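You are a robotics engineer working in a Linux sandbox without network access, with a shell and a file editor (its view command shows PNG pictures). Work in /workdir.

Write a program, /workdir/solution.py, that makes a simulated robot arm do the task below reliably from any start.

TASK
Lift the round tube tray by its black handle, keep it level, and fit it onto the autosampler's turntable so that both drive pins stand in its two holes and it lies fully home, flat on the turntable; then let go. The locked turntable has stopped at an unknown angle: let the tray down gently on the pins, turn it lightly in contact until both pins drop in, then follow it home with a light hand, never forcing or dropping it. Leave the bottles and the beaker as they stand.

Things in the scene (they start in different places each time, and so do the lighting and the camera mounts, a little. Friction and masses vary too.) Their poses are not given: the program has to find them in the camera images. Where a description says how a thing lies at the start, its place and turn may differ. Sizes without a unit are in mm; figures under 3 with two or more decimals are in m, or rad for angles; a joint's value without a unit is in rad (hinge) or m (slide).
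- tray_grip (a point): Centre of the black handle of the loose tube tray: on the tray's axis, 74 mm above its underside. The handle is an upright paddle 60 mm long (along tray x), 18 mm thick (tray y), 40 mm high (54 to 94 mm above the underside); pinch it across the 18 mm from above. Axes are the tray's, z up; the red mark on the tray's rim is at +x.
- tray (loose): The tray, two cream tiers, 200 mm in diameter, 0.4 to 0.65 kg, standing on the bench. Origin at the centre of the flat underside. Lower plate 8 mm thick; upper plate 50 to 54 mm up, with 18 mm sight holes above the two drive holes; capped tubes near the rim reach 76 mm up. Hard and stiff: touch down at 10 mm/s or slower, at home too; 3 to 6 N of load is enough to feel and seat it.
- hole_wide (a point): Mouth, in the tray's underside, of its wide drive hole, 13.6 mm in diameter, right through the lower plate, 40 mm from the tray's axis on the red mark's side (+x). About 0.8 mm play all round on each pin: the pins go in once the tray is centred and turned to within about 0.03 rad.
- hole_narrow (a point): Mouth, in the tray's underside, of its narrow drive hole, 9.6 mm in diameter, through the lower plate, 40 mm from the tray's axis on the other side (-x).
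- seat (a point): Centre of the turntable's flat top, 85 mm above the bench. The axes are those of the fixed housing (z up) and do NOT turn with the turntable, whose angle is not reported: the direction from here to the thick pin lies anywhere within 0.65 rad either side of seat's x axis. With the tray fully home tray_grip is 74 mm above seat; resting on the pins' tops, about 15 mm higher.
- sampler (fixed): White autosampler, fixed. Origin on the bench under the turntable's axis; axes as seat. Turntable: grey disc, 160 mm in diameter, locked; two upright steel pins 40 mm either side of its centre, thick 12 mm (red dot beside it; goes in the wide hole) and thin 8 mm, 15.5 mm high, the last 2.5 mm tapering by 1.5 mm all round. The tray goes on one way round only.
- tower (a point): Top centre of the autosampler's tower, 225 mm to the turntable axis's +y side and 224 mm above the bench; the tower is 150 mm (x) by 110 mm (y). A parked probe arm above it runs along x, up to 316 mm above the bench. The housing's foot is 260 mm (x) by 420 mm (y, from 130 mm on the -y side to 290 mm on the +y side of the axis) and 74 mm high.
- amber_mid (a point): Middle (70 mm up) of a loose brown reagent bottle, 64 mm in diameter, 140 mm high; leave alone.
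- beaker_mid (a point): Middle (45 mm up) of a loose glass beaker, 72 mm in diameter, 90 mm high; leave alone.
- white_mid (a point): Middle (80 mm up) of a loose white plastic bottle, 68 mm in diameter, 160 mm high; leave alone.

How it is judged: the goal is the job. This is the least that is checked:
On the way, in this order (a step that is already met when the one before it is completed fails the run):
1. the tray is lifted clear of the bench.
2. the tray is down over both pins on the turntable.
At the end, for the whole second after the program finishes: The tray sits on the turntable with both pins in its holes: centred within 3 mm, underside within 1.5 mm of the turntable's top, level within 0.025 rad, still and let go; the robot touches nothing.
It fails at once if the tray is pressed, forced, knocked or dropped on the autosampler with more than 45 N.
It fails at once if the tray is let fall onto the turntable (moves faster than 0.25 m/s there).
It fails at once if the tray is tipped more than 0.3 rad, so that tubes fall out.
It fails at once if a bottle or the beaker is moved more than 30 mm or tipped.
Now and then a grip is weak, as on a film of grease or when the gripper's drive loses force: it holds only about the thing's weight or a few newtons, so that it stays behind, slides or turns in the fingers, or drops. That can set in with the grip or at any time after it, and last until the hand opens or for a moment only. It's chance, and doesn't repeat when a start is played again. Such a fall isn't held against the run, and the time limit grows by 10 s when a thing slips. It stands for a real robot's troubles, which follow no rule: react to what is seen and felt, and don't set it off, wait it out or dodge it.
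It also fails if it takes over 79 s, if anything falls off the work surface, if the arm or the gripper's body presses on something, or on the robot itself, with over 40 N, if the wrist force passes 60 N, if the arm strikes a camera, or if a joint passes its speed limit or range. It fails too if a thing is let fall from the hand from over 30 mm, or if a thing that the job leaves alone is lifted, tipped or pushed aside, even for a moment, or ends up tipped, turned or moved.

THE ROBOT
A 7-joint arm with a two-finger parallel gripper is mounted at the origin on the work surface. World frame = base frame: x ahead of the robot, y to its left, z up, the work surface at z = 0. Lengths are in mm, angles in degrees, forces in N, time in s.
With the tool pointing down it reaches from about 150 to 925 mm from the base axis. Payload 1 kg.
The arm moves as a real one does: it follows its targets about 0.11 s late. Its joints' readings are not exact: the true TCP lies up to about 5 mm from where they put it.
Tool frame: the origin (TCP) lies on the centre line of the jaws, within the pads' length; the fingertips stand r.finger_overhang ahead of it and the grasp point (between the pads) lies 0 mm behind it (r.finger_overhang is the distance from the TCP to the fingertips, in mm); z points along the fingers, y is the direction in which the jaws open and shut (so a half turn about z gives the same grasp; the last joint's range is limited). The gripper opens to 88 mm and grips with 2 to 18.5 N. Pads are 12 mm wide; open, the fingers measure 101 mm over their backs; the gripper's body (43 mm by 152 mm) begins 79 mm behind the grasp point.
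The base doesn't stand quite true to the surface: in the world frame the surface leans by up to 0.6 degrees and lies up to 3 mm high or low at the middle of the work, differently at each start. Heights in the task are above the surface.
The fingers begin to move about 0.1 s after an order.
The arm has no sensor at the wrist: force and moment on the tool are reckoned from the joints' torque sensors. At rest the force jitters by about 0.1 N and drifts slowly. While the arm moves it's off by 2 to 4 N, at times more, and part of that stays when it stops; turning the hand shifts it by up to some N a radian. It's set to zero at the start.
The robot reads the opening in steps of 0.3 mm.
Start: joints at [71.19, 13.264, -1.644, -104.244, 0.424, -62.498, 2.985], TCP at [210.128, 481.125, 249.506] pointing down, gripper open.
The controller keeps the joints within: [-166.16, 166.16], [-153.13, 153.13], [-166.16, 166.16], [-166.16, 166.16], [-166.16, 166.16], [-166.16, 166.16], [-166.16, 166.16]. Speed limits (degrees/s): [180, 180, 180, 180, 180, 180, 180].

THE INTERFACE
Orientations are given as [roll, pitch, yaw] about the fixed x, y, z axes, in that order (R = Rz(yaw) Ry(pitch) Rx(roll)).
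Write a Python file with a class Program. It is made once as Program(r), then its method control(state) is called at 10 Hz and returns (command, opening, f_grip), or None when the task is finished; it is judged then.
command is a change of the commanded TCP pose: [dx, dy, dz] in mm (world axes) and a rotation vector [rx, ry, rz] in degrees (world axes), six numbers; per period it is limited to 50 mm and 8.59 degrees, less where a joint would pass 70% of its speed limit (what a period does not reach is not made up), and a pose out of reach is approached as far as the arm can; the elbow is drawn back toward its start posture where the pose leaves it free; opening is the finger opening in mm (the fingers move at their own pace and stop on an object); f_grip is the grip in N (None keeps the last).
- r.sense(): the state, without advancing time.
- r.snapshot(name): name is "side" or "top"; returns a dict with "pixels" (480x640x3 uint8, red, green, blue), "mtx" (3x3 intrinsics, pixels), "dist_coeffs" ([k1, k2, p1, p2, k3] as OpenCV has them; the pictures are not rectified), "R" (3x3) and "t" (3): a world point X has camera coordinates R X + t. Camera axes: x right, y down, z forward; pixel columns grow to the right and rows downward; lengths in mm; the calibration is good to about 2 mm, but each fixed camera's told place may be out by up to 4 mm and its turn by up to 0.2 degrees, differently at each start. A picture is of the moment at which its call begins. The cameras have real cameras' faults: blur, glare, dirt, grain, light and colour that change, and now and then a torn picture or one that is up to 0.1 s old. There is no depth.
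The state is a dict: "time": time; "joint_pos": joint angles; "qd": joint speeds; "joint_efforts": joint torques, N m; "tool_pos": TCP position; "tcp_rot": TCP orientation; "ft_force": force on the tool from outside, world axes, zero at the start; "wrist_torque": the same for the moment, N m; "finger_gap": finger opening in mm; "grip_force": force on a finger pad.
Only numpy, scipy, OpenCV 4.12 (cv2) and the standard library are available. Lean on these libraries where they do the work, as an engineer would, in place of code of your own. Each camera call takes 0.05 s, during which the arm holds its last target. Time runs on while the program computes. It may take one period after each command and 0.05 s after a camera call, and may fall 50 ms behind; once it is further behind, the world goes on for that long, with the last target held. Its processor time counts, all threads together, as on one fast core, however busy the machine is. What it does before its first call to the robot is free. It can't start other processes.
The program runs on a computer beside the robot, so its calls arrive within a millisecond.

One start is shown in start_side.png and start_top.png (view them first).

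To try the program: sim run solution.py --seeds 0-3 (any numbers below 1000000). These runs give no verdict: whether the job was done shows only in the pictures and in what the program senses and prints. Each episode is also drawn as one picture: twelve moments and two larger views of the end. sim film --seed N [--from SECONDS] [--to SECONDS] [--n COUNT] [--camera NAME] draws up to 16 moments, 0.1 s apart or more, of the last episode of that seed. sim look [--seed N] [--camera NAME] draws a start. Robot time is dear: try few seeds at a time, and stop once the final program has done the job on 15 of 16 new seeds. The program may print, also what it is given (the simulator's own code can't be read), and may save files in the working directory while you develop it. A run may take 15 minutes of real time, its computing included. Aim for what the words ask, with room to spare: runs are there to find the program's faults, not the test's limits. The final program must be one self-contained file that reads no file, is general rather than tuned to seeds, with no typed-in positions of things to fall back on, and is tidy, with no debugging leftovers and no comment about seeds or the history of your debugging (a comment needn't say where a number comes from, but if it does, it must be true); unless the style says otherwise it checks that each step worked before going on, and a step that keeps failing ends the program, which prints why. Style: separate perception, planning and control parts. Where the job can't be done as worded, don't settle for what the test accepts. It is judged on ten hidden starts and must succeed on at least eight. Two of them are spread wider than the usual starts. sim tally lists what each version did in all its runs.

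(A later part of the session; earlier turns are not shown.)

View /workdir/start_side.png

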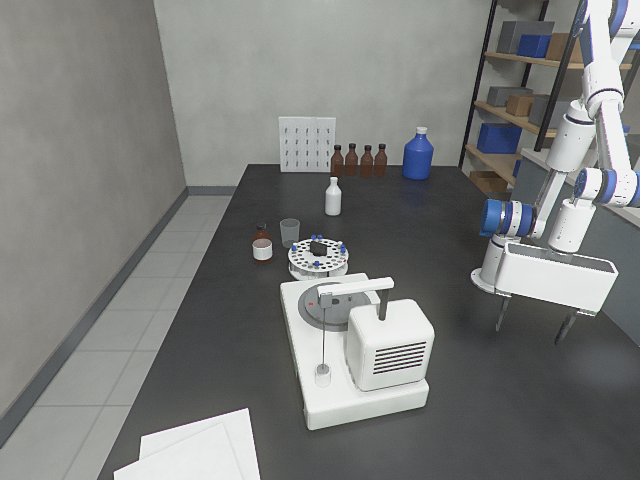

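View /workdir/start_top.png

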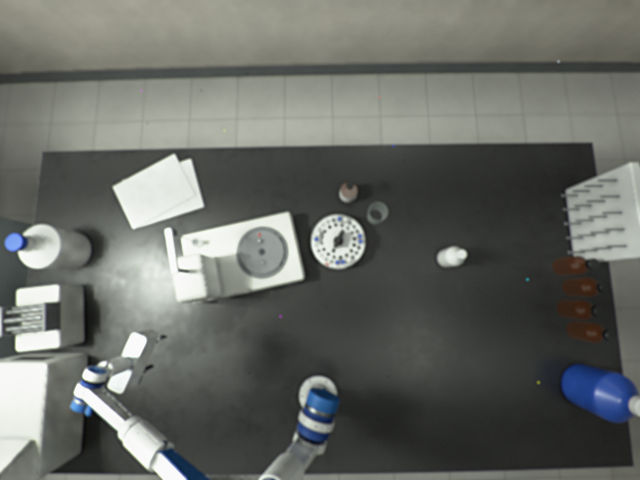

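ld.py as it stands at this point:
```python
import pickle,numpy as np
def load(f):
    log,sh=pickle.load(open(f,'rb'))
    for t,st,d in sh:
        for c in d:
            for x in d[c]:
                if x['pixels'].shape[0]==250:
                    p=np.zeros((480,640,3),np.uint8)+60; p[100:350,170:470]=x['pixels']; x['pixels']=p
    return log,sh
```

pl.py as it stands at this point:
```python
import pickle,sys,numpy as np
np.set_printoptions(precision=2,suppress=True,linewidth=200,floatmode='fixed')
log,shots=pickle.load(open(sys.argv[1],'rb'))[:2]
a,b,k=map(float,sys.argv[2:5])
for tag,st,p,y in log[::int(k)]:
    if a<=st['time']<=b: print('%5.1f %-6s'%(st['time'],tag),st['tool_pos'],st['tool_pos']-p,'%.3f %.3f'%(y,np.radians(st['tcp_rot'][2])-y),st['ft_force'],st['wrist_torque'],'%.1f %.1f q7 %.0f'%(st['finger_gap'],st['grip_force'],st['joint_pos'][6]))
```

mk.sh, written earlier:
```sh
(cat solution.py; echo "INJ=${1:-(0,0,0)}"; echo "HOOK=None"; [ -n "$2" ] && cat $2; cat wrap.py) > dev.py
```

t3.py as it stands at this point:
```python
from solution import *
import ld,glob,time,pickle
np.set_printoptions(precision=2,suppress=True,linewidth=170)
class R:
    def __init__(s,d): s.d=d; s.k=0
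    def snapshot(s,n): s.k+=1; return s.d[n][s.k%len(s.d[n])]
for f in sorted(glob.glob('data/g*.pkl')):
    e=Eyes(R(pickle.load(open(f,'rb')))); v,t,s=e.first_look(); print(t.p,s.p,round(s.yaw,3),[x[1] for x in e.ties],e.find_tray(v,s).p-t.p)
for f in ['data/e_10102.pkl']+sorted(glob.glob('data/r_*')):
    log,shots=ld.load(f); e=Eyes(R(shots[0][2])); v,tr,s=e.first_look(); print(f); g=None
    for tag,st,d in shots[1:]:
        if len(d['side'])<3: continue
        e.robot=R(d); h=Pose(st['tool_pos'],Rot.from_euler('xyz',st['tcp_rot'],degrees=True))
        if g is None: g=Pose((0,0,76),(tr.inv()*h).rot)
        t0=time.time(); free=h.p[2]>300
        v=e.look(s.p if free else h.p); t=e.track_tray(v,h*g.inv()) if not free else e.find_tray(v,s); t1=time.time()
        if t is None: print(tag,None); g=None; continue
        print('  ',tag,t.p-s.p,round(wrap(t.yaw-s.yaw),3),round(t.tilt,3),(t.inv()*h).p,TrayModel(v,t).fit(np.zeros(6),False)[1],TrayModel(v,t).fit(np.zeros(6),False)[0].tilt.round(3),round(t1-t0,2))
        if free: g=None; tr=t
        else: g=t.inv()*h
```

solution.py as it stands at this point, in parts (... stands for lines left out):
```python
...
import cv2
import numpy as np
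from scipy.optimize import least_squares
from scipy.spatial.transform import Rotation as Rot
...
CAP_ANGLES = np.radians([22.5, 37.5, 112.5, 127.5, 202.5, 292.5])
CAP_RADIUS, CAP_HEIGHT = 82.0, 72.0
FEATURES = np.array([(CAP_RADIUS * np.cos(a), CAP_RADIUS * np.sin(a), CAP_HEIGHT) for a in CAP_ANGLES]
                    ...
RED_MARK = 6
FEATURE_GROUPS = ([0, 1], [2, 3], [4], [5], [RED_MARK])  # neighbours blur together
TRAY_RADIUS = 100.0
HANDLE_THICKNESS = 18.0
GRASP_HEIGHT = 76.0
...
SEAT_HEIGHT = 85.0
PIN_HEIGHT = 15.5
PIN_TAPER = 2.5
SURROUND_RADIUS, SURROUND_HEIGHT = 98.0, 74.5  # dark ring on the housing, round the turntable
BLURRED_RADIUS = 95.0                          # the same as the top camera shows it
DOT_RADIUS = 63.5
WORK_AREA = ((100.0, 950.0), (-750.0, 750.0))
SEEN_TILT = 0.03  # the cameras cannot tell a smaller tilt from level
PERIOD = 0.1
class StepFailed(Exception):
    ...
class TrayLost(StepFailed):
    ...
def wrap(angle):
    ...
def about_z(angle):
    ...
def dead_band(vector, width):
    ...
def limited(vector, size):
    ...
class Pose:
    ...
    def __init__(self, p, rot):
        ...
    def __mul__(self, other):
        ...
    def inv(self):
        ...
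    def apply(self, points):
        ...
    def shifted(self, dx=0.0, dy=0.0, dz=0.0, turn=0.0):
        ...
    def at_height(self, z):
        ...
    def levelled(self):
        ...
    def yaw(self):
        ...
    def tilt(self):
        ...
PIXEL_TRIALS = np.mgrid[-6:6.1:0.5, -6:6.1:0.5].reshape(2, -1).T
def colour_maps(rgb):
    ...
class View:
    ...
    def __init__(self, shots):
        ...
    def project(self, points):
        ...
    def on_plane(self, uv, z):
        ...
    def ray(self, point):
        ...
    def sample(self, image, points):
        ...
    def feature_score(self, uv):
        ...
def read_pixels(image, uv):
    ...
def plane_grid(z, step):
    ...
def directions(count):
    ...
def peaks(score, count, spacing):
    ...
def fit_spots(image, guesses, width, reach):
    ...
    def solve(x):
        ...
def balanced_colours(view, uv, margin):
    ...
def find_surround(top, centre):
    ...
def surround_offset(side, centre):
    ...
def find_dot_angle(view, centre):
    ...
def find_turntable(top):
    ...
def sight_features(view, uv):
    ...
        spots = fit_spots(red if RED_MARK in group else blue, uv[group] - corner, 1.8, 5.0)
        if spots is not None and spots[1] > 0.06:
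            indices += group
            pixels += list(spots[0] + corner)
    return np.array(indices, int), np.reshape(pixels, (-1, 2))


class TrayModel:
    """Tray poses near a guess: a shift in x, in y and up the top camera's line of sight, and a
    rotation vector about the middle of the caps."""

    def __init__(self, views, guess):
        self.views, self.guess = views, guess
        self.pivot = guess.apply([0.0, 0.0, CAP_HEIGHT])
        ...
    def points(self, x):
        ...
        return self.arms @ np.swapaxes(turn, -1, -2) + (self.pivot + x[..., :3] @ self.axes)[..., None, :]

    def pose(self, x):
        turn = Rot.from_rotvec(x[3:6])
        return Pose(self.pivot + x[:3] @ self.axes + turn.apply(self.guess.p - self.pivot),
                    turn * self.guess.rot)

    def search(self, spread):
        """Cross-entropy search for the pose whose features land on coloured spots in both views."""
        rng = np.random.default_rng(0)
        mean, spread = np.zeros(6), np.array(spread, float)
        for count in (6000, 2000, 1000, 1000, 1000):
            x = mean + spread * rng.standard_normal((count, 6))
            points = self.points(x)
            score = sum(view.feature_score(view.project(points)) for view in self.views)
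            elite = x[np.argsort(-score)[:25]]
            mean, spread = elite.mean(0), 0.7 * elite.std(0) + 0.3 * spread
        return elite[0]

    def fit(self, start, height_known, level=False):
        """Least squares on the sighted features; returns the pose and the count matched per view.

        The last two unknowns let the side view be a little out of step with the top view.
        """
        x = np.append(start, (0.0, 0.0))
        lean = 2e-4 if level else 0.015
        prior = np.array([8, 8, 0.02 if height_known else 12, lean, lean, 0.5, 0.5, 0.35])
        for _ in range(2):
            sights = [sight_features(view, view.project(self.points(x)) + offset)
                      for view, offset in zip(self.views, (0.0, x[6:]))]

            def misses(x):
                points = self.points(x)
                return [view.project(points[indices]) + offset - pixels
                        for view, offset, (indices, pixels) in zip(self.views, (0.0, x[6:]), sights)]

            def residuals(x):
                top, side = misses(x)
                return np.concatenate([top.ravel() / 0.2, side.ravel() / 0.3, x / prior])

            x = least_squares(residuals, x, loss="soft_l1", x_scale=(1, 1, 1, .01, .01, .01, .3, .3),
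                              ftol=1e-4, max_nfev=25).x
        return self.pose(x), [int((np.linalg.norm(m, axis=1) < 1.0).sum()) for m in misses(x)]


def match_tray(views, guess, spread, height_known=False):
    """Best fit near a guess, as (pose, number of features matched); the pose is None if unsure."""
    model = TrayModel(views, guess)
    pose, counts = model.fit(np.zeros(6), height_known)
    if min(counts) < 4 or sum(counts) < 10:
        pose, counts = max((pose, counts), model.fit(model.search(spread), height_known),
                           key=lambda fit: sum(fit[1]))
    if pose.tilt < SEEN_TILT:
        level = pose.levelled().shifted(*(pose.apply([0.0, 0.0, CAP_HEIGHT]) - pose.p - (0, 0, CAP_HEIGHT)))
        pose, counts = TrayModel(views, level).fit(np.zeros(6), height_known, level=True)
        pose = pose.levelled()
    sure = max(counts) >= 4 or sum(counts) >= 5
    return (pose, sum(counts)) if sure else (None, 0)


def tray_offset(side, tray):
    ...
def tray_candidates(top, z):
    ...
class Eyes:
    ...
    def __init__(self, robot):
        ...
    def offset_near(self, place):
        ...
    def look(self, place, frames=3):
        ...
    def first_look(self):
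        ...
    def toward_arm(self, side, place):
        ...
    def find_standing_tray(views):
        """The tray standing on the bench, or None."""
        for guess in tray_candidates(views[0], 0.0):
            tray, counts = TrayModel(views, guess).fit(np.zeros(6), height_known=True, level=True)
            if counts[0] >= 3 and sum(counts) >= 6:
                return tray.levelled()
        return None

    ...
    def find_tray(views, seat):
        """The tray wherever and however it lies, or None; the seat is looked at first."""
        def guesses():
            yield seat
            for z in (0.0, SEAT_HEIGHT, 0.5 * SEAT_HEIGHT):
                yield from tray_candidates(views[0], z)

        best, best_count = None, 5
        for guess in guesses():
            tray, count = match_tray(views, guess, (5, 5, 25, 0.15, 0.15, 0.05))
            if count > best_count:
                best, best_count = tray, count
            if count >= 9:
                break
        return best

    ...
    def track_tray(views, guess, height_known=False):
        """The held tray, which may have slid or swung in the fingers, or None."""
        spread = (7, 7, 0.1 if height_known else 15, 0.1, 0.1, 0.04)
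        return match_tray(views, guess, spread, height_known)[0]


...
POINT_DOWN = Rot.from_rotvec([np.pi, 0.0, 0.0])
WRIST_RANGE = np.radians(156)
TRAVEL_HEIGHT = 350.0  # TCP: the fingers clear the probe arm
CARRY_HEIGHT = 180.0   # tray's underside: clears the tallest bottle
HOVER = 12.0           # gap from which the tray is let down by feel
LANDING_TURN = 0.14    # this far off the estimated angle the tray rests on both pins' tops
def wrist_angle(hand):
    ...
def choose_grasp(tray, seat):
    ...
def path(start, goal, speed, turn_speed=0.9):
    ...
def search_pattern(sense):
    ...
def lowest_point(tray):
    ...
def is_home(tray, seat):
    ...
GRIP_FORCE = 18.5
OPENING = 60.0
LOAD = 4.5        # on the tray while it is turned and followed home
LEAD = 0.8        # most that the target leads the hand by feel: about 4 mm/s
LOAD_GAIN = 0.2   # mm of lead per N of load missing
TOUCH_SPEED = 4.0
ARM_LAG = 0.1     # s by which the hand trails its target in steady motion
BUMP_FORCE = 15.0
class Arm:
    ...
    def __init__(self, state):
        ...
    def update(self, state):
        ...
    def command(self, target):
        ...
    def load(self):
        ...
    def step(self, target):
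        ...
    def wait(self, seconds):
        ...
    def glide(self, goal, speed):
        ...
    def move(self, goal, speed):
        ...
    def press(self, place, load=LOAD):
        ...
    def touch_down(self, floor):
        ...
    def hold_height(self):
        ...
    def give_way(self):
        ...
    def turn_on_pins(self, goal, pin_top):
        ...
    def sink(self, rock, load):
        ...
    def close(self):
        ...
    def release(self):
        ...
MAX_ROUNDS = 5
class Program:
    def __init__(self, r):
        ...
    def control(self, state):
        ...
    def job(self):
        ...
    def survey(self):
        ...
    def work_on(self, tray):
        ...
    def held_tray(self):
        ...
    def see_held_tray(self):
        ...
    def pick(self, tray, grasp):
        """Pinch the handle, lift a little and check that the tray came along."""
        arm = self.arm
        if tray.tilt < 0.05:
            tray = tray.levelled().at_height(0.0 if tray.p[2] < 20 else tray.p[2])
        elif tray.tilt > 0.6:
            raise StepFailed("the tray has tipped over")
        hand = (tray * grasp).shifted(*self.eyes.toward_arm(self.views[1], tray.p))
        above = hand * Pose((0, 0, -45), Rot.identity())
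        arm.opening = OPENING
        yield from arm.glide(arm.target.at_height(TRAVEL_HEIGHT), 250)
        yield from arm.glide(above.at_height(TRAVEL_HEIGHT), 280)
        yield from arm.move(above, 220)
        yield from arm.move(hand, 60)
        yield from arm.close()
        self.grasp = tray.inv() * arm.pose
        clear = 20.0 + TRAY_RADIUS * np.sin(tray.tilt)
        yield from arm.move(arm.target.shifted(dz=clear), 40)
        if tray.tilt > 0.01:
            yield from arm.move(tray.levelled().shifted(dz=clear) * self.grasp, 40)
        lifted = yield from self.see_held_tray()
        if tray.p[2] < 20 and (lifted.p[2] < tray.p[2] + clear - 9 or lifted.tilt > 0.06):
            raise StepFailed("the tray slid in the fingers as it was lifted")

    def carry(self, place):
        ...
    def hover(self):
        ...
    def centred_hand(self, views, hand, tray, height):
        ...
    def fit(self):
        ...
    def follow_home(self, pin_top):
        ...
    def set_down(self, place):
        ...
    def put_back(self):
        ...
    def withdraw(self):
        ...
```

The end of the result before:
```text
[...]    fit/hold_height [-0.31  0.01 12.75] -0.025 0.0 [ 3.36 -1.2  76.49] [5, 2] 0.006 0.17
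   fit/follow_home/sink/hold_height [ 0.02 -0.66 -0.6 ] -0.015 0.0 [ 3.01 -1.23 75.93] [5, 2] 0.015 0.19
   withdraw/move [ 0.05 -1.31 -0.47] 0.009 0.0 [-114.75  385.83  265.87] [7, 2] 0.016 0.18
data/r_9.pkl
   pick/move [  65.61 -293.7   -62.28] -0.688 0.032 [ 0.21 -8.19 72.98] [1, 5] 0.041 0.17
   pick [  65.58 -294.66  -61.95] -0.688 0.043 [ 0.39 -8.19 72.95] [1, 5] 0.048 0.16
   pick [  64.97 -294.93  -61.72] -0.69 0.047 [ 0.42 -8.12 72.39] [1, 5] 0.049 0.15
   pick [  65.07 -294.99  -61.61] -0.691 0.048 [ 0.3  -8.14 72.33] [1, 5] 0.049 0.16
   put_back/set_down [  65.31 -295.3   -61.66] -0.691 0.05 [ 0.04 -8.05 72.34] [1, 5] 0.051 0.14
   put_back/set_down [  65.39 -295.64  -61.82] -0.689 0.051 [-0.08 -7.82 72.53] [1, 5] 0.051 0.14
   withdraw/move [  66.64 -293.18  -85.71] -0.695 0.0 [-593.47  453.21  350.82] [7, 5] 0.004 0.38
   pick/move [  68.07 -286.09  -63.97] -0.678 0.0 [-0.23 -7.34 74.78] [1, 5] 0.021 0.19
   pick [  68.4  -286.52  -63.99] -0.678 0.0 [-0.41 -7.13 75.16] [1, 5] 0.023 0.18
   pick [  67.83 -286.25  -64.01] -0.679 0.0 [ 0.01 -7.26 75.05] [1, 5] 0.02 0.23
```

```bash
cd /workdir; cat > t6.py <<'E'
from solution import *
import ld,sys
np.set_printoptions(precision=3,suppress=True,linewidth=170)
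class R:
    def __init__(s,d): s.d=d; s.k=0
    def snapshot(s,n): s.k+=1; return s.d[n][s.k%len(s.d[n])]
log,shots=ld.load('data/r_9.pkl'); e=Eyes(R(shots[0][2])); v,tr,s=e.first_look()
i,px=sight_features(v[1],v[1].project(tr.apply(FEATURES))); print(i,px.ravel())
for tag,st,d in shots[1:7]:
    e.robot=R(d); v=e.look(tr.p); t=e.track_tray(v,tr.shifted(0,5,20))
    i,px=sight_features(v[1],v[1].project(t.apply(FEATURES))); print(st['time'],t.rot.as_euler('xyz'),i,px.ravel(),st['wrist_torque'])
E
python3 t6.py
```

```text
[0 1 2 3 4 5] [278.599 246.301 279.512 249.4   304.534 258.417 310.957 257.75  326.288 243.985 300.981 234.463]
8.05 [-0.031 -0.005 -0.28 ] [0 1 2 3 4] [277.601 241.874 278.612 245.11  304.042 254.086 310.534 253.316 325.893 239.618] [-0.099 -0.291  0.518]
8.5333 [-0.034 -0.006 -0.28 ] [0 1 2 3 4] [277.753 241.886 278.76  245.139 304.115 254.16  310.606 253.386 325.966 239.631] [-0.134 -0.333  0.578]
9.0167 [-0.034 -0.006 -0.281] [0 1 2 3 4] [277.814 241.882 278.816 245.133 304.181 254.149 310.674 253.378 326.08  239.64 ] [-0.119 -0.297  0.5  ]
9.4917 [-0.032 -0.005 -0.281] [0 1 2 3 4] [277.843 241.888 278.843 245.127 304.184 254.113 310.678 253.346 326.082 239.667] [-0.079 -0.284  0.518]
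9.975 [-0.035 -0.006 -0.282] [0 1 2 3 4] [277.838 241.872 278.835 245.126 304.152 254.165 310.645 253.395 326.071 239.656] [-0.066 -0.263  0.526]
10.45 [-0.034 -0.006 -0.28 ] [0 1 2 3 4] [277.789 241.906 278.796 245.155 304.16  254.161 310.649 253.388 326.065 239.662] [-0.071 -0.274  0.553]
```

```bash
cd /workdir; python3 - <<'E'
s=open('solution.py').read()
def rep(a,b):
    global s
    assert s.count(a)==1,(a,s.count(a)); s=s.replace(a,b)
def between(a,b,new):
    global s
    assert s.count(a)==1,a
    i=s.index(a); j=s.index(b,i); s=s[:i]+new+s[j:]
between("class TrayModel:","    def search(",'''# How far the tray is expected to lean about its own x and y axes. In the fingers it can only swing about y.
LEAN_LEVEL, LEAN_HELD, LEAN_LOOSE = (2e-4, 2e-4), (1e-3, 0.015), (0.02, 0.02)


class TrayModel:
    """Tray poses near a guess: a shift in x, in y and up the top camera's line of sight, and a
    rotation vector, in the tray's frame, about the middle of the caps."""

    PIVOT = np.array([0.0, 0.0, CAP_HEIGHT])

    def __init__(self, views, guess):
        self.views, self.rot = views, guess.rot
        self.pivot = guess.apply(self.PIVOT)
        self.axes = np.array([(1.0, 0, 0), (0, 1.0, 0), views[0].ray(self.pivot)])

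    def points(self, x):
        turn = self.rot.as_matrix() @ Rot.from_rotvec(x[..., 3:6]).as_matrix()
        pivot = self.pivot + x[..., :3] @ self.axes
        return (FEATURES - self.PIVOT) @ np.swapaxes(turn, -1, -2) + pivot[..., None, :]

    def pose(self, x):
        rot = self.rot * Rot.from_rotvec(x[3:6])
        return Pose(self.pivot + x[:3] @ self.axes - rot.apply(self.PIVOT), rot)

''')
rep("def fit(self, start, height_known, level=False):","def fit(self, start, lean, height_known):")
rep("        lean = 2e-4 if level else 0.015\n",""); rep("else 12, lean, lean,","else 12, *lean,")
rep("def match_tray(views, guess, spread, height_known=False):","def match_tray(views, guess, spread, lean, height_known=False):")
rep("model.fit(np.zeros(6), height_known)","model.fit(np.zeros(6), lean, height_known)")
rep("model.search(spread), height_known)","model.search(spread), lean, height_known)")
rep("pose.levelled().shifted(*(pose.apply([0.0, 0.0, CAP_HEIGHT]) - pose.p - (0, 0, CAP_HEIGHT)))","Pose(pose.apply(model.PIVOT) - model.PIVOT, about_z(pose.yaw))")
rep("fit(np.zeros(6), height_known, level=True)","fit(np.zeros(6), LEAN_LEVEL, height_known)")
rep("fit(np.zeros(6), height_known=True, level=True)","fit(np.zeros(6), LEAN_LEVEL, height_known=True)")
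rep("(5, 5, 25, 0.15, 0.15, 0.05))","(5, 5, 25, 0.15, 0.15, 0.05), LEAN_LOOSE)")
rep("15, 0.1, 0.1, 0.04)","15, 0.005, 0.13, 0.04)"); rep("match_tray(views, guess, spread, height_known)[0]","match_tray(views, guess, spread, LEAN_HELD, height_known)[0]")
rep("lifted.tilt > 0.06","lifted.tilt > 0.08")
open('solution.py','w').write(s)
E
sed -i 's/fit(np.zeros(6),False)/fit(np.zeros(6),LEAN_HELD,False)/g' t3.py; python3 t3.py | tail -11; mkdir -p old; mv data/r_* old/; bash mk.sh; sim run dev.py --seeds 0,8,9,5
```

```text
data/r_9.pkl
   pick/move [  66.17 -291.55  -63.66] -0.689 0.0 [-0.11 -8.13 74.58] [1, 5] 0.006 0.24
   pick [  66.36 -291.82  -63.83] -0.689 0.0 [-0.03 -8.04 75.11] [1, 5] 0.007 0.22
   pick [  65.93 -291.74  -63.78] -0.691 0.0 [-0.05 -8.05 74.76] [1, 5] 0.006 0.23
   pick [  66.06 -291.68  -63.73] -0.69 0.0 [-0.17 -8.12 74.76] [1, 5] 0.006 0.22
   put_back/set_down [  66.32 -291.86  -63.83] -0.691 0.0 [-0.44 -8.02 74.82] [1, 5] 0.006 0.24
   put_back/set_down [  66.4  -292.15  -64.03] -0.689 0.0 [-0.57 -7.78 75.03] [1, 5] 0.006 0.22
   withdraw/move [  66.64 -293.18  -85.71] -0.695 0.0 [-593.47  453.21  350.82] [7, 5] 0.004 0.37
   pick/move [  68.07 -286.1   -63.99] -0.678 0.0 [-0.24 -7.33 74.8 ] [1, 5] 0.001 0.19
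   pick [  68.4  -286.52  -64.01] -0.678 0.0 [-0.41 -7.12 75.18] [1, 5] 0.003 0.21
   pick [  67.83 -286.26  -64.03] -0.679 0.0 [ 0.01 -7.25 75.06] [1, 5] 0.001 0.21
seed 0: ran (52.36 s, 0.76 s of it while the program computed)
  peaks (forces smoothed over 0.04 s; joint_speed as a share of its limit): {'wrist_N': 6.31, 'joint_speed': 0.35}
  printed:
      ties [array([1.41, 0.12]), array([ 2.39, -0.82])]
      0.7 survey [519.9  -94.75   0.  ] -3.00 seat [563.12 168.68  85.  ] 0.18 rel [ -43.22 -263.44  -85.  ] 3.105 tilt 0.000
      8.3 pick see [ -43.83 -258.76  -64.86] 3.117 tilt 0.000 [ 1.96  4.   76.24] z 96.5
    The last joint's range is too short: turning the tray on the bench first.
      9.7 set_down see [ -43.62 -260.75  -64.7 ] -2.688 tilt 0.000 [ 2.88  0.88 76.16] z 96.5
      19.4 survey [520.5  -92.35  -2.98] -2.52 seat [563.12 168.68  85.  ] 0.18 rel [ -42.61 -261.03  -87.98] -2.694 tilt 0.000
      28.3 pick see [ -43.3  -259.75  -64.7 ] -2.693 tilt 0.000 [ 2.06 -0.02 75.61] z 96.2
      33.4 hover see [12.32  7.24 94.28] 0.006 tilt 0.000 [-11.54  -5.08  76.45] z 255.6
      35.2 hover see [-1.   -0.06 26.81] -0.001 tilt 0.000 [-11.06  -4.98  76.72] z 188.8
      39.3 fit see [ 0.33  0.85 15.93] 0.141 tilt 0.000 [-12.02  -4.12  76.47] z 177.4
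      46.3 fit/follow_home see [-0.1   0.29  0.69] -0.001 tilt 0.000 [-11.2   -5.43  76.6 ] z 162.3
      51.1 survey [562.73 168.72  85.48] 0.18 seat [563.12 168.68  85.  ] 0.18 rel [-0.39  0.03  0.48] -0.003 tilt 0.000
    Done: the tray is home on the turntable.
      log 498 max|q7| 136
seed 8: ran (32.69 s, 0.59 s of it while the program computed)
  peaks (forces smoothed over 0.04 s; joint_speed as a share of its limit): {'wrist_N': 4.81, 'joint_speed': 0.23}
  printed:
      ties [array([ 0.4 , -0.87]), array([ 0.46, -0.72])]
      0.7 survey [ 400.81 -267.97    0.  ] -1.42 seat [528.79 236.12  85.  ] 0.62 rel [-127.98 -504.09  -85.  ] -2.035 tilt 0.000
      8.7 pick see [-127.56 -504.33  -65.  ] -2.032 tilt 0.000 [-0.25 -0.75 76.44] z 96.4
      13.3 hover see [-2.74 -2.14 97.37] -0.002 tilt 0.000 [ 2.97 -0.83 74.47] z 256.8
      15.1 hover see [-1.03 -0.1  28.03] 0.004 tilt 0.000 [ 3.33 -0.94 73.8 ] z 187.2
      19.6 fit see [ 0.41  1.17 13.55] -0.147 tilt 0.000 [ 2.93 -1.31 76.96] z 175.5
      26.7 fit/follow_home see [-0.26 -0.73 -0.56] -0.007 tilt 0.000 [ 2.91 -1.08 75.64] z 160.0
      31.4 survey [528.19 235.57  84.74] 0.61 seat [528.79 236.12  85.  ] 0.62 rel [-0.6  -0.55 -0.26] -0.001 tilt 0.000
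    Done: the tray is home on the turntable.
      log 497 max|q7| 50
seed 9: ran (33.29 s, 0.59 s of it while the program computed)
  peaks (forces smoothed over 0.04 s; joint_speed as a share of its limit): {'wrist_N': 6.44, 'joint_speed': 0.24}
  printed:
      ties [array([0.44, 2.26]), array([1.11, 2.17])]
      0.7 survey [ 648.73 -128.11   -0.  ] -0.29 seat [584.54 171.22  85.  ] 0.41 rel [  64.19 -299.33  -85.  ] -0.703 tilt 0.000
      8.7 pick see [  66.46 -291.79  -63.79] -0.690 tilt 0.000 [-0.61 -7.89 74.7 ] z 96.3
      12.2 hover see [ 4.74 -4.88 92.46] -0.000 tilt 0.000 [-3.3  -1.97 77.36] z 254.7
      14.0 hover see [ 0.3  -0.42 27.9 ] -0.015 tilt 0.000 [-3.2  -1.15 76.76] z 189.6
      18.8 fit see [ 0.01  1.58 13.02] -0.132 tilt 0.000 [-3.26 -3.06 77.29] z 175.3
      27.1 fit/follow_home see [-0.7   0.15 -1.81] 0.018 tilt 0.000 [-2.52 -2.4  76.8 ] z 160.0
      32.0 survey [583.64 170.57  82.64] 0.42 seat [584.54 171.22  85.  ] 0.41 rel [-0.89 -0.64 -2.36] 0.010 tilt 0.000
    Done: the tray is home on the turntable.
      log 496 max|q7| 8
seed 5: ran (35.4 s, 0.3 s of it while the program computed)
  peaks (forces smoothed over 0.04 s; joint_speed as a share of its limit): {'wrist_N': 6.88, 'joint_speed': 0.45}
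  printed:
      ties [array([-0.61,  1.55]), array([0.44, 0.31])]
      0.7 survey [ 564.63 -308.7    -0.  ] 1.73 seat [573.15 219.94  85.  ] -0.70 rel [  -8.52 -528.64  -85.  ] 2.432 tilt 0.000
      8.9 pick see [  -6.32 -528.27  -64.99] 2.432 tilt 0.000 [-0.38  0.74 76.06] z 96.2
      15.2 hover see [-0.78  3.44 91.  ] -0.001 tilt 0.037 [ 5.5  -1.67 79.96] z 256.1
      17.0 hover see [-1.03  0.57 25.78] -0.002 tilt 0.000 [ 6.17 -2.2  81.13] z 192.5
      21.1 fit see [ 0.76 -0.08 16.2 ] -0.134 tilt 0.000 [ 5.96 -1.59 80.03] z 181.3
      28.5 fit/follow_home see [ 0.08 -0.31  0.82] 0.003 tilt 0.000 [ 6.11 -1.61 80.36] z 166.2
      34.1 survey [572.96 219.05  84.29] -0.69 seat [573.15 219.94  85.  ] -0.70 rel [-0.18 -0.89 -0.71] 0.010 tilt 0.000
    Done: the tray is home on the turntable.
      log 500 max|q7| 118
seed 0 drawn, picture: /workdir/pics/film_17_0.png
seed 5 drawn, picture: /workdir/pics/film_17_5.png
seed 8 drawn, picture: /workdir/pics/film_17_8.png
seed 9 drawn, picture: /workdir/pics/film_17_9.png
4 run
```

View /workdir/pics/film_17_0.png

```bash
cd /workdir; python3 pl.py data/r_496.pkl 14 29 2 | cut -c1-170;  python3 pl.py data/r_498.pkl 9.5 16 2 | cut -c1-170
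```

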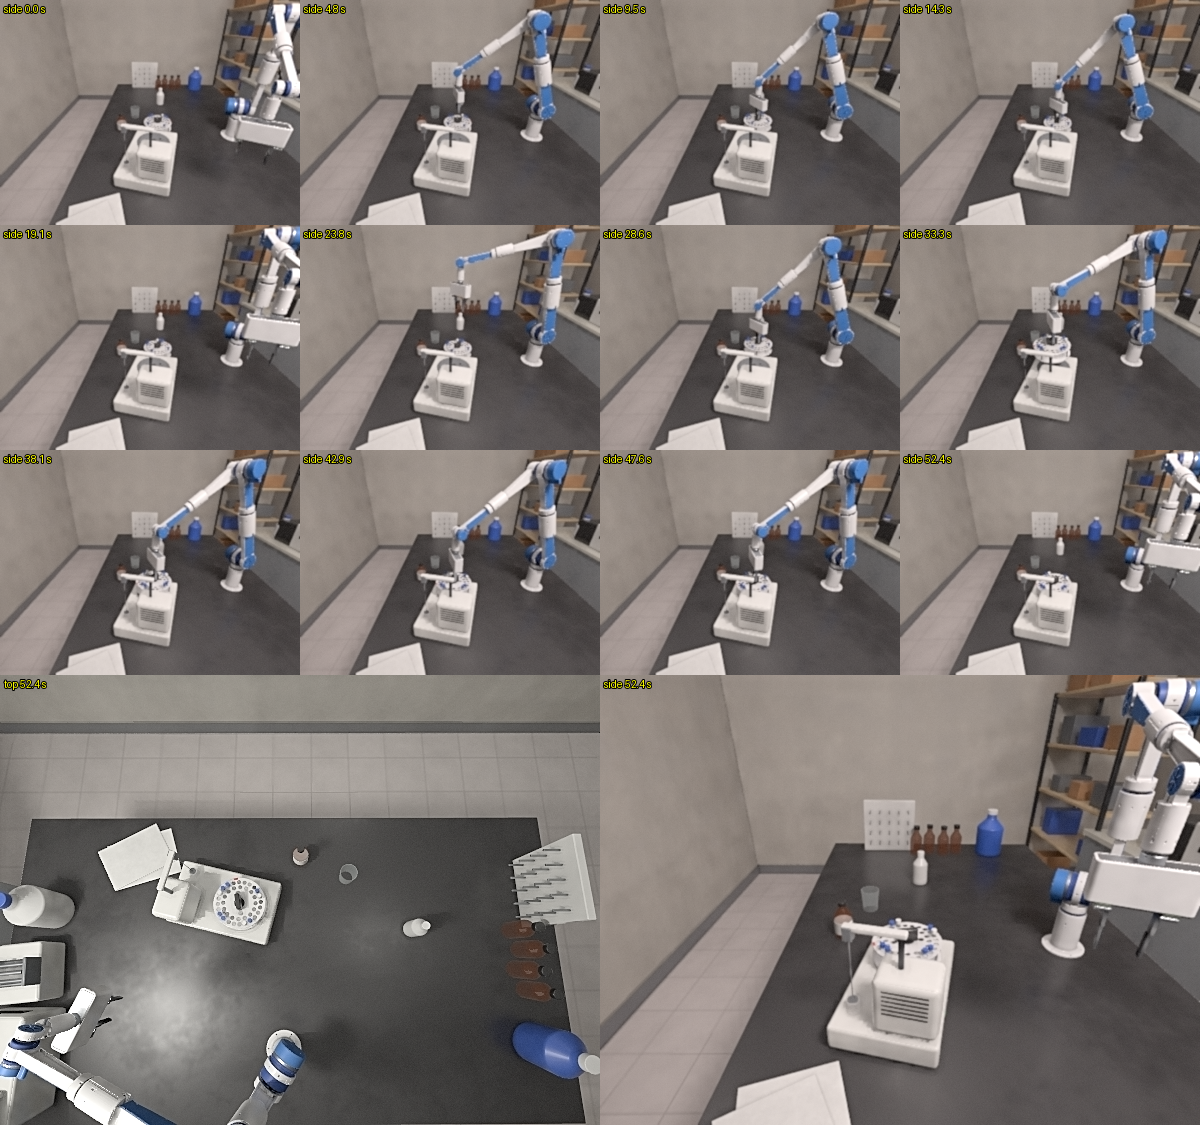

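```text
 14.2 fit    [582.45 168.64 189.65] [ 0.20 -0.12 -0.00] 0.333 0.036 [-2.28 -4.00 -8.99] [ 0.04 -0.37  0.44] 17.9 18.5 q7 -0
 14.4 fit    [582.16 168.78 189.57] [ 0.13 -0.13 -0.02] 0.270 0.023 [-0.80 -3.75 -9.76] [-0.02 -0.39  0.36] 17.9 18.5 q7 4
 14.6 fit/touch_down [582.10 169.04 189.16] [0.07 0.13 0.38] 0.270 0.001 [-1.12 -4.37 -8.94] [ 0.05 -0.29  0.43] 17.9 18.5 q7 5
 14.8 fit/touch_down [582.32 168.97 188.49] [0.29 0.06 0.51] 0.270 -0.001 [-1.12 -4.43 -8.27] [ 0.06 -0.27  0.46] 17.9 18.5 q7 5
 15.0 fit/touch_down [582.49 169.01 187.84] [0.46 0.10 0.65] 0.270 -0.000 [-1.52 -4.53 -8.07] [ 0.05 -0.25  0.44] 17.9 18.5 q7 5
 15.2 fit/touch_down [582.68 169.09 187.20] [0.64 0.18 0.81] 0.270 -0.000 [-1.04 -4.09 -7.92] [ 0.05 -0.24  0.41] 17.9 18.5 q7 5
 15.4 fit/touch_down [582.76 169.14 186.43] [0.73 0.23 0.85] 0.270 -0.000 [-1.52 -4.00 -7.67] [ 0.04 -0.25  0.41] 17.9 18.5 q7 5
 15.6 fit/touch_down [582.31 169.00 185.28] [0.28 0.09 0.50] 0.270 -0.000 [-0.99 -4.12 -7.84] [ 0.07 -0.22  0.41] 17.9 18.5 q7 5
 15.8 fit/touch_down [582.23 168.97 184.42] [0.19 0.06 0.43] 0.270 -0.000 [-1.04 -3.41 -7.59] [ 0.06 -0.19  0.36] 17.9 18.5 q7 4
 16.0 fit/touch_down [582.18 168.94 183.58] [0.15 0.03 0.39] 0.270 -0.000 [-0.61 -3.16 -7.46] [ 0.04 -0.17  0.32] 17.9 18.5 q7 4
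 16.2 fit/touch_down [582.16 168.96 182.78] [0.12 0.05 0.40] 0.270 -0.000 [-1.41 -3.68 -7.57] [ 0.05 -0.23  0.37] 17.9 18.5 q7 4
 16.4 fit/touch_down [582.17 168.95 181.97] [0.13 0.04 0.39] 0.270 -0.000 [-1.91 -3.60 -7.52] [ 0.06 -0.19  0.38] 17.9 18.5 q7 4
 16.6 fit/touch_down [582.17 168.91 181.17] [0.13 0.00 0.39] 0.270 -0.000 [-2.42 -4.09 -7.75] [ 0.07 -0.25  0.45] 17.9 18.5 q7 4
 16.8 fit/touch_down [582.17 168.93 180.38] [0.13 0.02 0.39] 0.270 -0.000 [-2.35 -4.11 -7.53] [ 0.07 -0.24  0.46] 17.9 18.5 q7 4
 17.0 fit/touch_down [582.17 168.93 179.57] [0.13 0.02 0.39] 0.270 -0.000 [-2.13 -4.38 -7.52] [ 0.07 -0.24  0.46] 17.9 18.5 q7 4
 17.2 fit/touch_down [582.15 168.93 178.76] [0.12 0.02 0.38] 0.270 -0.000 [-2.08 -4.33 -7.78] [ 0.07 -0.26  0.47] 17.9 18.5 q7 4
 17.4 fit/touch_down [582.17 168.93 177.97] [0.13 0.02 0.39] 0.270 -0.000 [-2.07 -4.23 -7.57] [ 0.08 -0.24  0.46] 17.9 18.5 q7 4
 17.6 fit/touch_down [582.17 168.92 177.17] [0.13 0.01 0.38] 0.270 -0.000 [-2.27 -4.39 -7.01] [ 0.10 -0.17  0.46] 17.9 18.5 q7 4
 17.8 fit/touch_down [582.16 168.94 176.38] [0.13 0.03 0.39] 0.270 -0.000 [-2.31 -4.15 -5.84] [ 0.13 -0.08  0.43] 17.9 18.5 q7 4
 18.0 fit/touch_down [582.15 168.92 175.56] [0.12 0.01 0.38] 0.270 -0.000 [-2.50 -3.56 -6.08] [ 0.12 -0.10  0.44] 17.9 18.5 q7 4
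 18.2 fit/hold_height [582.27 168.95 175.28] [ 0.11  0.02 -0.01] 0.270 0.000 [-2.54 -3.72 -4.64] [ 0.13 -0.08  0.41] 17.9 18.5 q7 4
 18.8 fit    [582.24 168.96 175.30] [0.08 0.02 0.02] 0.270 -0.000 [-2.39 -3.39 -4.49] [ 0.12 -0.10  0.40] 17.9 18.5 q7 4
 19.0 fit/turn_on_pins [582.17 169.00 175.29] [-0.00  0.04  0.30] 0.282 -0.006 [-2.80 -3.58 -4.50] [ 0.20 -0.04  0.44] 17.9 18.5 q7 4
 19.2 fit/turn_on_pins [582.15 168.77 175.29] [-0.03 -0.22  0.37] 0.294 -0.006 [-1.52 -3.61 -5.01] [ 0.17 -0.05  0.40] 17.9 18.5 q7 3
 19.4 fit/turn_on_pins [582.12 169.24 175.15] [-0.07  0.21  0.31] 0.306 -0.006 [-1.34 -3.24 -4.89] [ 0.14 -0.03  0.36] 17.9 18.5 q7 2
 19.6 fit/turn_on_pins [582.19 169.55 175.01] [-0.01  0.49  0.07] 0.318 -0.005 [-1.99 -3.12 -2.78] [0.24 0.16 0.34] 17.9 18.5 q7 2
 19.8 fit/turn_on_pins [582.33 169.41 174.98] [ 0.12  0.32 -0.01] 0.330 -0.006 [-1.94 -2.98 -2.68] [0.28 0.14 0.36] 17.9 18.5 q7 1
 20.0 fit/turn_on_pins [582.37 169.40 174.92] [ 0.16  0.29 -0.09] 0.342 -0.006 [-2.49 -2.30 -2.84] [0.27 0.07 0.32] 17.9 18.5 q7 1
 20.2 fit/turn_on_pins [582.40 169.44 174.82] [ 0.17  0.29 -0.14] 0.354 -0.006 [-2.77 -1.71 -2.32] [0.28 0.09 0.29] 17.9 18.5 q7 -0
 20.4 fit/turn_on_pins [582.28 169.22 174.86] [ 0.04  0.05 -0.11] 0.366 -0.006 [-3.23 -1.30 -2.50] [0.27 0.04 0.27] 17.9 18.5 q7 -1
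 20.6 fit/turn_on_pins [582.21 169.07 174.82] [-0.04 -0.14 -0.08] 0.378 -0.006 [-3.07 -2.15 -2.66] [0.28 0.05 0.32] 17.9 18.5 q7 -1
 20.8 fit/turn_on_pins [582.14 169.07 174.74] [-0.12 -0.18 -0.15] 0.390 -0.006 [-2.41 -2.56 -2.49] [0.29 0.13 0.34] 17.9 18.5 q7 -2
 21.0 fit/turn_on_pins [582.07 169.00 174.61] [-0.19 -0.27 -0.20] 0.402 -0.006 [-1.85 -2.63 -3.31] [0.22 0.09 0.33] 17.9 18.5 q7 -3
 21.2 fit/turn_on_pins [581.81 168.13 173.84] [-0.43 -1.01  0.50] 0.408 -0.002 [-1.88 -3.00 -8.31] [-0.01 -0.32  0.33] 17.9 18.5 q7 -3
 21.4 fit/turn_on_pins [582.15 168.47 173.53] [-0.01 -0.40  0.56] 0.408 0.000 [-1.96 -2.73 -7.74] [-0.06 -0.32  0.30] 17.9 18.5 q7 -3
 21.6 fit/turn_on_pins [582.31 168.27 172.93] [ 0.15 -0.53  0.49] 0.408 -0.000 [-1.40 -2.75 -7.30] [-0.15 -0.39  0.28] 17.9 18.5 q7 -4
 21.8 fit/turn_on_pins [582.38 168.13 172.12] [ 0.17 -0.49  0.39] 0.408 -0.000 [-1.71 -2.67 -7.94] [-0.23 -0.48  0.26] 17.9 18.5 q7 -4
 22.0 fit/follow_home/sink [582.52 168.23 171.48] [ 0.25 -0.28  0.48] 0.409 -0.000 [-1.78 -2.88 -8.42] [-0.31 -0.47  0.24] 17.9 18.5 q7 -4
 22.2 fit/follow_home/sink [582.45 168.26 170.77] [ 0.14 -0.20  0.43] 0.417 -0.004 [-1.85 -2.38 -7.90] [-0.33 -0.47  0.15] 17.9 18.5 q7 -4
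 22.4 fit/follow_home/sink [582.44 168.18 170.04] [ 0.13 -0.27  0.41] 0.414 0.001 [-1.73 -2.62 -8.20] [-0.37 -0.52  0.13] 17.9 18.5 q7 -4
 22.6 fit/follow_home/sink [582.46 168.23 169.33] [ 0.15 -0.21  0.45] 0.404 0.005 [-1.22 -3.62 -7.75] [-0.36 -0.50  0.27] 17.9 18.5 q7 -4
 22.8 fit/follow_home/sink [582.60 168.14 168.71] [ 0.27 -0.28  0.51] 0.401 0.001 [-1.07 -4.13 -7.00] [-0.43 -0.52  0.36] 17.9 18.5 q7 -3
 23.0 fit/follow_home/sink [582.52 168.14 168.01] [ 0.14 -0.23  0.48] 0.409 -0.005 [-1.53 -4.05 -7.21] [-0.43 -0.54  0.37] 17.9 18.5 q7 -4
 23.2 fit/follow_home/sink [582.30 168.11 167.20] [-0.08 -0.25  0.38] 0.417 -0.005 [-1.68 -3.51 -7.49] [-0.36 -0.54  0.25] 17.9 18.5 q7 -4
 23.4 fit/follow_home/sink [582.31 168.14 166.41] [-0.07 -0.21  0.40] 0.414 0.001 [-1.71 -2.79 -7.34] [-0.41 -0.52  0.11] 17.9 18.5 q7 -4
 23.6 fit/follow_home/sink [582.43 168.29 165.56] [ 0.06 -0.06  0.38] 0.404 0.006 [-1.06 -4.02 -7.49] [-0.56 -0.57  0.27] 17.9 18.5 q7 -4
 23.8 fit/follow_home/sink [582.62 168.20 164.87] [ 0.25 -0.15  0.45] 0.401 0.002 [-1.62 -4.42 -7.15] [-0.57 -0.60  0.39] 17.9 18.5 q7 -4
 24.0 fit/follow_home/sink [582.53 168.18 164.16] [ 0.14 -0.16  0.44] 0.409 -0.004 [-1.06 -4.96 -6.74] [-0.49 -0.57  0.44] 17.9 18.5 q7 -4
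 24.2 fit/follow_home/sink [582.31 168.18 163.40] [-0.08 -0.16  0.45] 0.417 -0.005 [-1.27 -4.68 -7.42] [-0.46 -0.57  0.32] 17.9 18.5 q7 -4
 24.4 fit/follow_home/sink [582.29 168.14 162.58] [-0.10 -0.20  0.43] 0.414 0.001 [-0.93 -4.64 -7.28] [-0.45 -0.56  0.23] 17.9 18.5 q7 -4
 24.6 fit/follow_home/sink [582.41 168.29 161.71] [ 0.02 -0.05  0.37] 0.404 0.006 [-0.71 -5.84 -7.30] [-0.55 -0.55  0.39] 17.9 18.5 q7 -4
 24.8 fit/follow_home/sink [582.61 168.32 161.06] [ 0.22 -0.02  0.30] 0.401 0.002 [-0.35 -5.44 -5.91] [-0.59 -0.49  0.46] 17.9 18.5 q7 -4
 25.0 fit/follow_home/sink [582.53 168.27 160.58] [ 0.14 -0.07  0.38] 0.409 -0.004 [-0.84 -5.32 -6.24] [-0.55 -0.56  0.46] 17.9 18.5 q7 -4
 25.2 fit/follow_home/sink [582.47 168.23 160.22] [ 0.09 -0.10  0.62] 0.417 -0.005 [-0.98 -4.72 -5.47] [-0.57 -0.51  0.27] 17.9 18.5 q7 -4
 25.4 fit/follow_home/sink [582.51 168.21 160.14] [ 0.12 -0.13  0.34] 0.414 0.001 [-1.36 -4.77 -4.83] [-0.52 -0.45  0.19] 17.9 18.5 q7 -4
 25.6 fit/follow_home/sink [582.59 168.19 160.01] [ 0.21 -0.15  0.18] 0.404 0.006 [-0.99 -5.17 -4.05] [-0.53 -0.51  0.34] 17.9 18.5 q7 -4
 25.8 fit/follow_home/sink [582.62 168.14 159.99] [ 0.23 -0.19  0.04] 0.401 0.003 [-0.26 -5.62 -3.30] [-0.54 -0.62  0.55] 17.9 18.5 q7 -4
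 26.0 fit/follow_home/sink [582.58 168.15 159.97] [ 0.17 -0.17  0.14] 0.409 -0.004 [-0.25 -5.96 -3.71] [-0.56 -0.72  0.53] 17.9 18.5 q7 -4
 26.2 fit/follow_home/sink [582.57 168.16 159.98] [ 0.16 -0.17  0.13] 0.417 -0.005 [-0.44 -5.08 -3.15] [-0.49 -0.65  0.29] 17.9 18.5 q7 -4
 26.4 fit/follow_home/sink [582.56 168.15 159.98] [ 0.15 -0.17  0.02] 0.414 0.000 [-0.52 -4.75 -3.17] [-0.50 -0.62  0.18] 17.9 18.5 q7 -4
 26.6 fit/follow_home/sink/hold_height [582.54 168.14 159.99] [ 0.13 -0.18  0.00] 0.409 0.002 [-0.05 -4.68 -4.00] [-0.50 -0.74  0.32] 17.9 18.5 q7 -4
 27.2 release/hold_height [582.54 168.19 160.01] [ 0.13 -0.13 -0.00] 0.409 0.000 [-0.05 -5.38 -3.29] [-0.62 -0.81  0.33] 17.9 10.0 q7 -4
 27.4 release/hold_height [582.53 168.23 160.02] [ 0.12 -0.09 -0.00] 0.409 -0.000 [ 0.13 -5.72 -3.11] [-0.57 -0.83  0.32] 18.2 3.0 q7 -4
 27.6 release/hold_height [582.29 168.81 160.03] [-0.12  0.49 -0.01] 0.409 0.000 [ 0.04 -4.86 -3.26] [-0.51 -0.72  0.27] 19.2 2.0 q7 -4
 27.8 release [581.38 170.07 159.96] [-1.03  1.75 -0.07] 0.409 0.000 [-1.54 -2.59 -2.41] [ 0.03 -0.24  0.27] 29.4 0.0 q7 -4
 28.0 release [581.51 170.26 160.02] [-0.90  1.94 -0.01] 0.409 0.002 [-2.35 -3.05 -2.31] [ 0.04 -0.27  0.32] 58.2 0.0 q7 -4
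 28.2 withdraw [581.56 170.10 160.15] [-0.85  1.78 -4.18] 0.409 0.002 [-2.13 -2.86 -2.42] [ 0.04 -0.29  0.34] 60.1 0.0 q7 -4
 28.4 withdraw [581.67 169.30 175.62] [ -0.72   0.98 -13.86] 0.409 0.002 [-1.54 -1.69 -0.89] [ 0.04 -0.13  0.22] 60.1 0.0 q7 -4
 28.6 withdraw [583.06 168.80 200.68] [ 0.67  0.48 -4.36] 0.409 0.000 [-2.21 -1.89 -2.81] [-0.03 -0.38  0.24] 60.1 0.0 q7 -4
 28.8 withdraw [581.84 167.90 210.89] [ -0.55  -0.42 -11.10] 0.409 -0.000 [-1.93 -1.42 -2.64] [-0.02 -0.25  0.19] 60.1 0.0 q7 -4
 29.0 withdraw [582.22 167.41 242.66] [ -0.17  -0.90 -22.27] 0.409 -0.001 [-1.46 -2.23 -3.94] [-0.04 -0.38  0.25] 60.1 0.0 q7 -4
  9.8 set_down/move [517.67 -94.29  96.54] [0.16 0.42 1.75] 0.620 0.000 [ 2.51 -2.78 -4.87] [-0.50 -0.45 -0.07] 17.9 18.5 q7 -42
 10.0 set_down/move [518.55 -94.37  92.92] [1.04 0.33 4.01] 0.620 0.000 [ 1.31 -3.76 -4.09] [-0.63 -0.26 -0.01] 17.9 18.5 q7 -43
 10.2 set_down/move [517.68 -94.31  88.23] [0.17 0.40 0.54] 0.620 0.000 [ 3.12 -2.13 -4.23] [-0.33 -0.55 -0.10] 17.9 18.5 q7 -43
 10.4 set_down/move [517.67 -94.33  88.09] [0.17 0.38 0.39] 0.620 0.000 [ 3.22 -2.20 -3.80] [-0.34 -0.56 -0.12] 17.9 18.5 q7 -43
 10.6 set_down/touch_down [517.65 -94.34  87.67] [0.15 0.36 0.77] 0.620 0.000 [ 3.24 -1.95 -3.69] [-0.31 -0.57 -0.12] 17.9 18.5 q7 -43
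 10.8 set_down/touch_down [517.78 -94.35  86.88] [0.27 0.35 0.78] 0.620 0.000 [ 3.28 -1.99 -3.44] [-0.30 -0.57 -0.12] 17.9 18.5 q7 -43
 11.0 set_down/touch_down [517.93 -94.37  86.15] [0.43 0.34 0.85] 0.620 0.000 [ 3.47 -1.82 -3.97] [-0.28 -0.60 -0.13] 17.9 18.5 q7 -43
 11.2 set_down/touch_down [517.84 -94.35  85.31] [0.33 0.35 0.81] 0.620 0.000 [ 2.63 -1.86 -4.91] [-0.35 -0.50 -0.10] 17.9 18.5 q7 -43
 11.4 set_down/touch_down [517.74 -94.35  84.45] [0.24 0.35 0.76] 0.620 0.000 [ 2.30 -2.23 -4.70] [-0.35 -0.42 -0.08] 17.9 18.5 q7 -43
 11.6 set_down/touch_down [517.73 -94.36  83.65] [0.22 0.35 0.75] 0.620 0.000 [ 2.31 -1.61 -4.86] [-0.28 -0.44 -0.09] 17.9 18.5 q7 -43
 11.8 set_down/touch_down [517.75 -94.34  82.85] [0.24 0.37 0.76] 0.620 0.000 [ 3.11 -1.79 -5.13] [-0.29 -0.53 -0.10] 17.9 18.5 q7 -43
 12.0 set_down/touch_down [517.75 -94.33  82.06] [0.25 0.38 0.76] 0.620 0.000 [ 3.51 -2.03 -5.43] [-0.42 -0.61 -0.12] 17.9 18.5 q7 -43
 12.2 set_down/touch_down [517.74 -94.34  81.26] [0.23 0.37 0.76] 0.620 0.000 [ 3.29 -1.56 -5.45] [-0.35 -0.63 -0.12] 17.9 18.5 q7 -43
 12.4 set_down/touch_down [517.73 -94.37  80.44] [0.22 0.34 0.74] 0.620 0.000 [ 2.67 -1.41 -5.37] [-0.27 -0.50 -0.10] 17.9 18.5 q7 -43
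 12.6 set_down/touch_down [517.74 -94.35  79.66] [0.23 0.36 0.76] 0.620 0.000 [ 3.64 -1.19 -4.96] [-0.22 -0.61 -0.14] 17.9 18.5 q7 -43
 12.8 set_down/touch_down [517.73 -94.35  78.85] [0.22 0.35 0.76] 0.620 0.000 [ 3.96 -0.72 -5.23] [-0.14 -0.70 -0.17] 17.9 18.5 q7 -43
 13.0 set_down/touch_down [517.72 -94.37  78.05] [0.22 0.34 0.75] 0.620 0.000 [ 4.43 -1.30 -4.82] [-0.26 -0.74 -0.16] 17.9 18.5 q7 -43
 13.2 set_down/touch_down [517.74 -94.34  77.25] [0.23 0.37 0.75] 0.620 0.000 [ 4.21 -1.37 -4.63] [-0.25 -0.74 -0.16] 17.9 18.5 q7 -43
 13.4 set_down/touch_down [517.74 -94.34  76.45] [0.23 0.37 0.75] 0.620 0.000 [ 3.09 -1.45 -4.58] [-0.25 -0.55 -0.12] 17.9 18.5 q7 -43
 13.6 set_down/release/hold_height [517.73 -94.36  76.18] [-0.00 -0.00 -0.00] 0.620 0.000 [ 2.46 -1.06 -1.95] [-0.19 -0.44 -0.11] 17.9 10.0 q7 -43
 13.8 set_down/release/hold_height [517.74 -94.36  76.18] [ 0.01 -0.01  0.01] 0.620 0.000 [ 3.32 -1.37 -2.85] [-0.23 -0.53 -0.13] 17.9 3.0 q7 -43
 14.0 set_down/release/hold_height [517.72 -94.35  76.17] [-0.01  0.00 -0.01] 0.620 0.000 [ 3.08 -1.29 -2.96] [-0.22 -0.53 -0.13] 17.9 2.0 q7 -43
 14.2 set_down/release [517.76 -94.56  76.33] [ 0.03 -0.20  0.14] 0.620 -0.000 [ 2.83 -1.42 -0.13] [-0.23 -0.49 -0.11] 29.4 0.0 q7 -43
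 14.4 set_down/release [517.72 -94.47  76.32] [-0.00 -0.11  0.13] 0.620 0.000 [ 2.86 -1.13  0.02] [-0.25 -0.49 -0.11] 58.2 0.0 q7 -43
 14.6 withdraw [517.36 -94.34  76.56] [-0.37  0.02 -3.93] 0.620 0.000 [ 3.03 -1.80 -0.64] [-0.34 -0.52 -0.11] 60.1 0.0 q7 -43
 14.8 withdraw [517.20 -94.25  91.94] [ -0.52   0.10 -13.70] 0.620 0.000 [ 3.36 -1.94 -1.21] [-0.38 -0.60 -0.14] 60.1 0.0 q7 -43
 15.0 withdraw [518.57 -94.44 116.77] [ 0.85 -0.08 -4.42] 0.620 0.000 [ 3.17 -1.06 -0.86] [-0.23 -0.60 -0.14] 60.1 0.0 q7 -43
 15.2 withdraw [517.06 -94.18 127.53] [ -0.67   0.17 -11.82] 0.620 0.000 [ 2.30 -2.38 -0.33] [-0.40 -0.39 -0.07] 60.1 0.0 q7 -43
 15.4 withdraw [517.12 -94.26 162.17] [ -0.61   0.09 -25.90] 0.620 0.000 [ 1.70 -1.57 -1.77] [-0.32 -0.39 -0.07] 60.1 0.0 q7 -43
 15.6 withdraw [517.72 -94.35 220.51] [ -0.01   0.01 -31.36] 0.620 0.000 [ 6.01 -1.41  0.11] [-0.22 -1.00 -0.26] 60.1 0.0 q7 -43
 15.8 withdraw [517.96 -94.76 283.82] [  0.23  -0.40 -26.69] 0.620 -0.001 [ 2.12 -1.38 -1.56] [-0.31 -0.40 -0.07] 60.1 0.0 q7 -43
```

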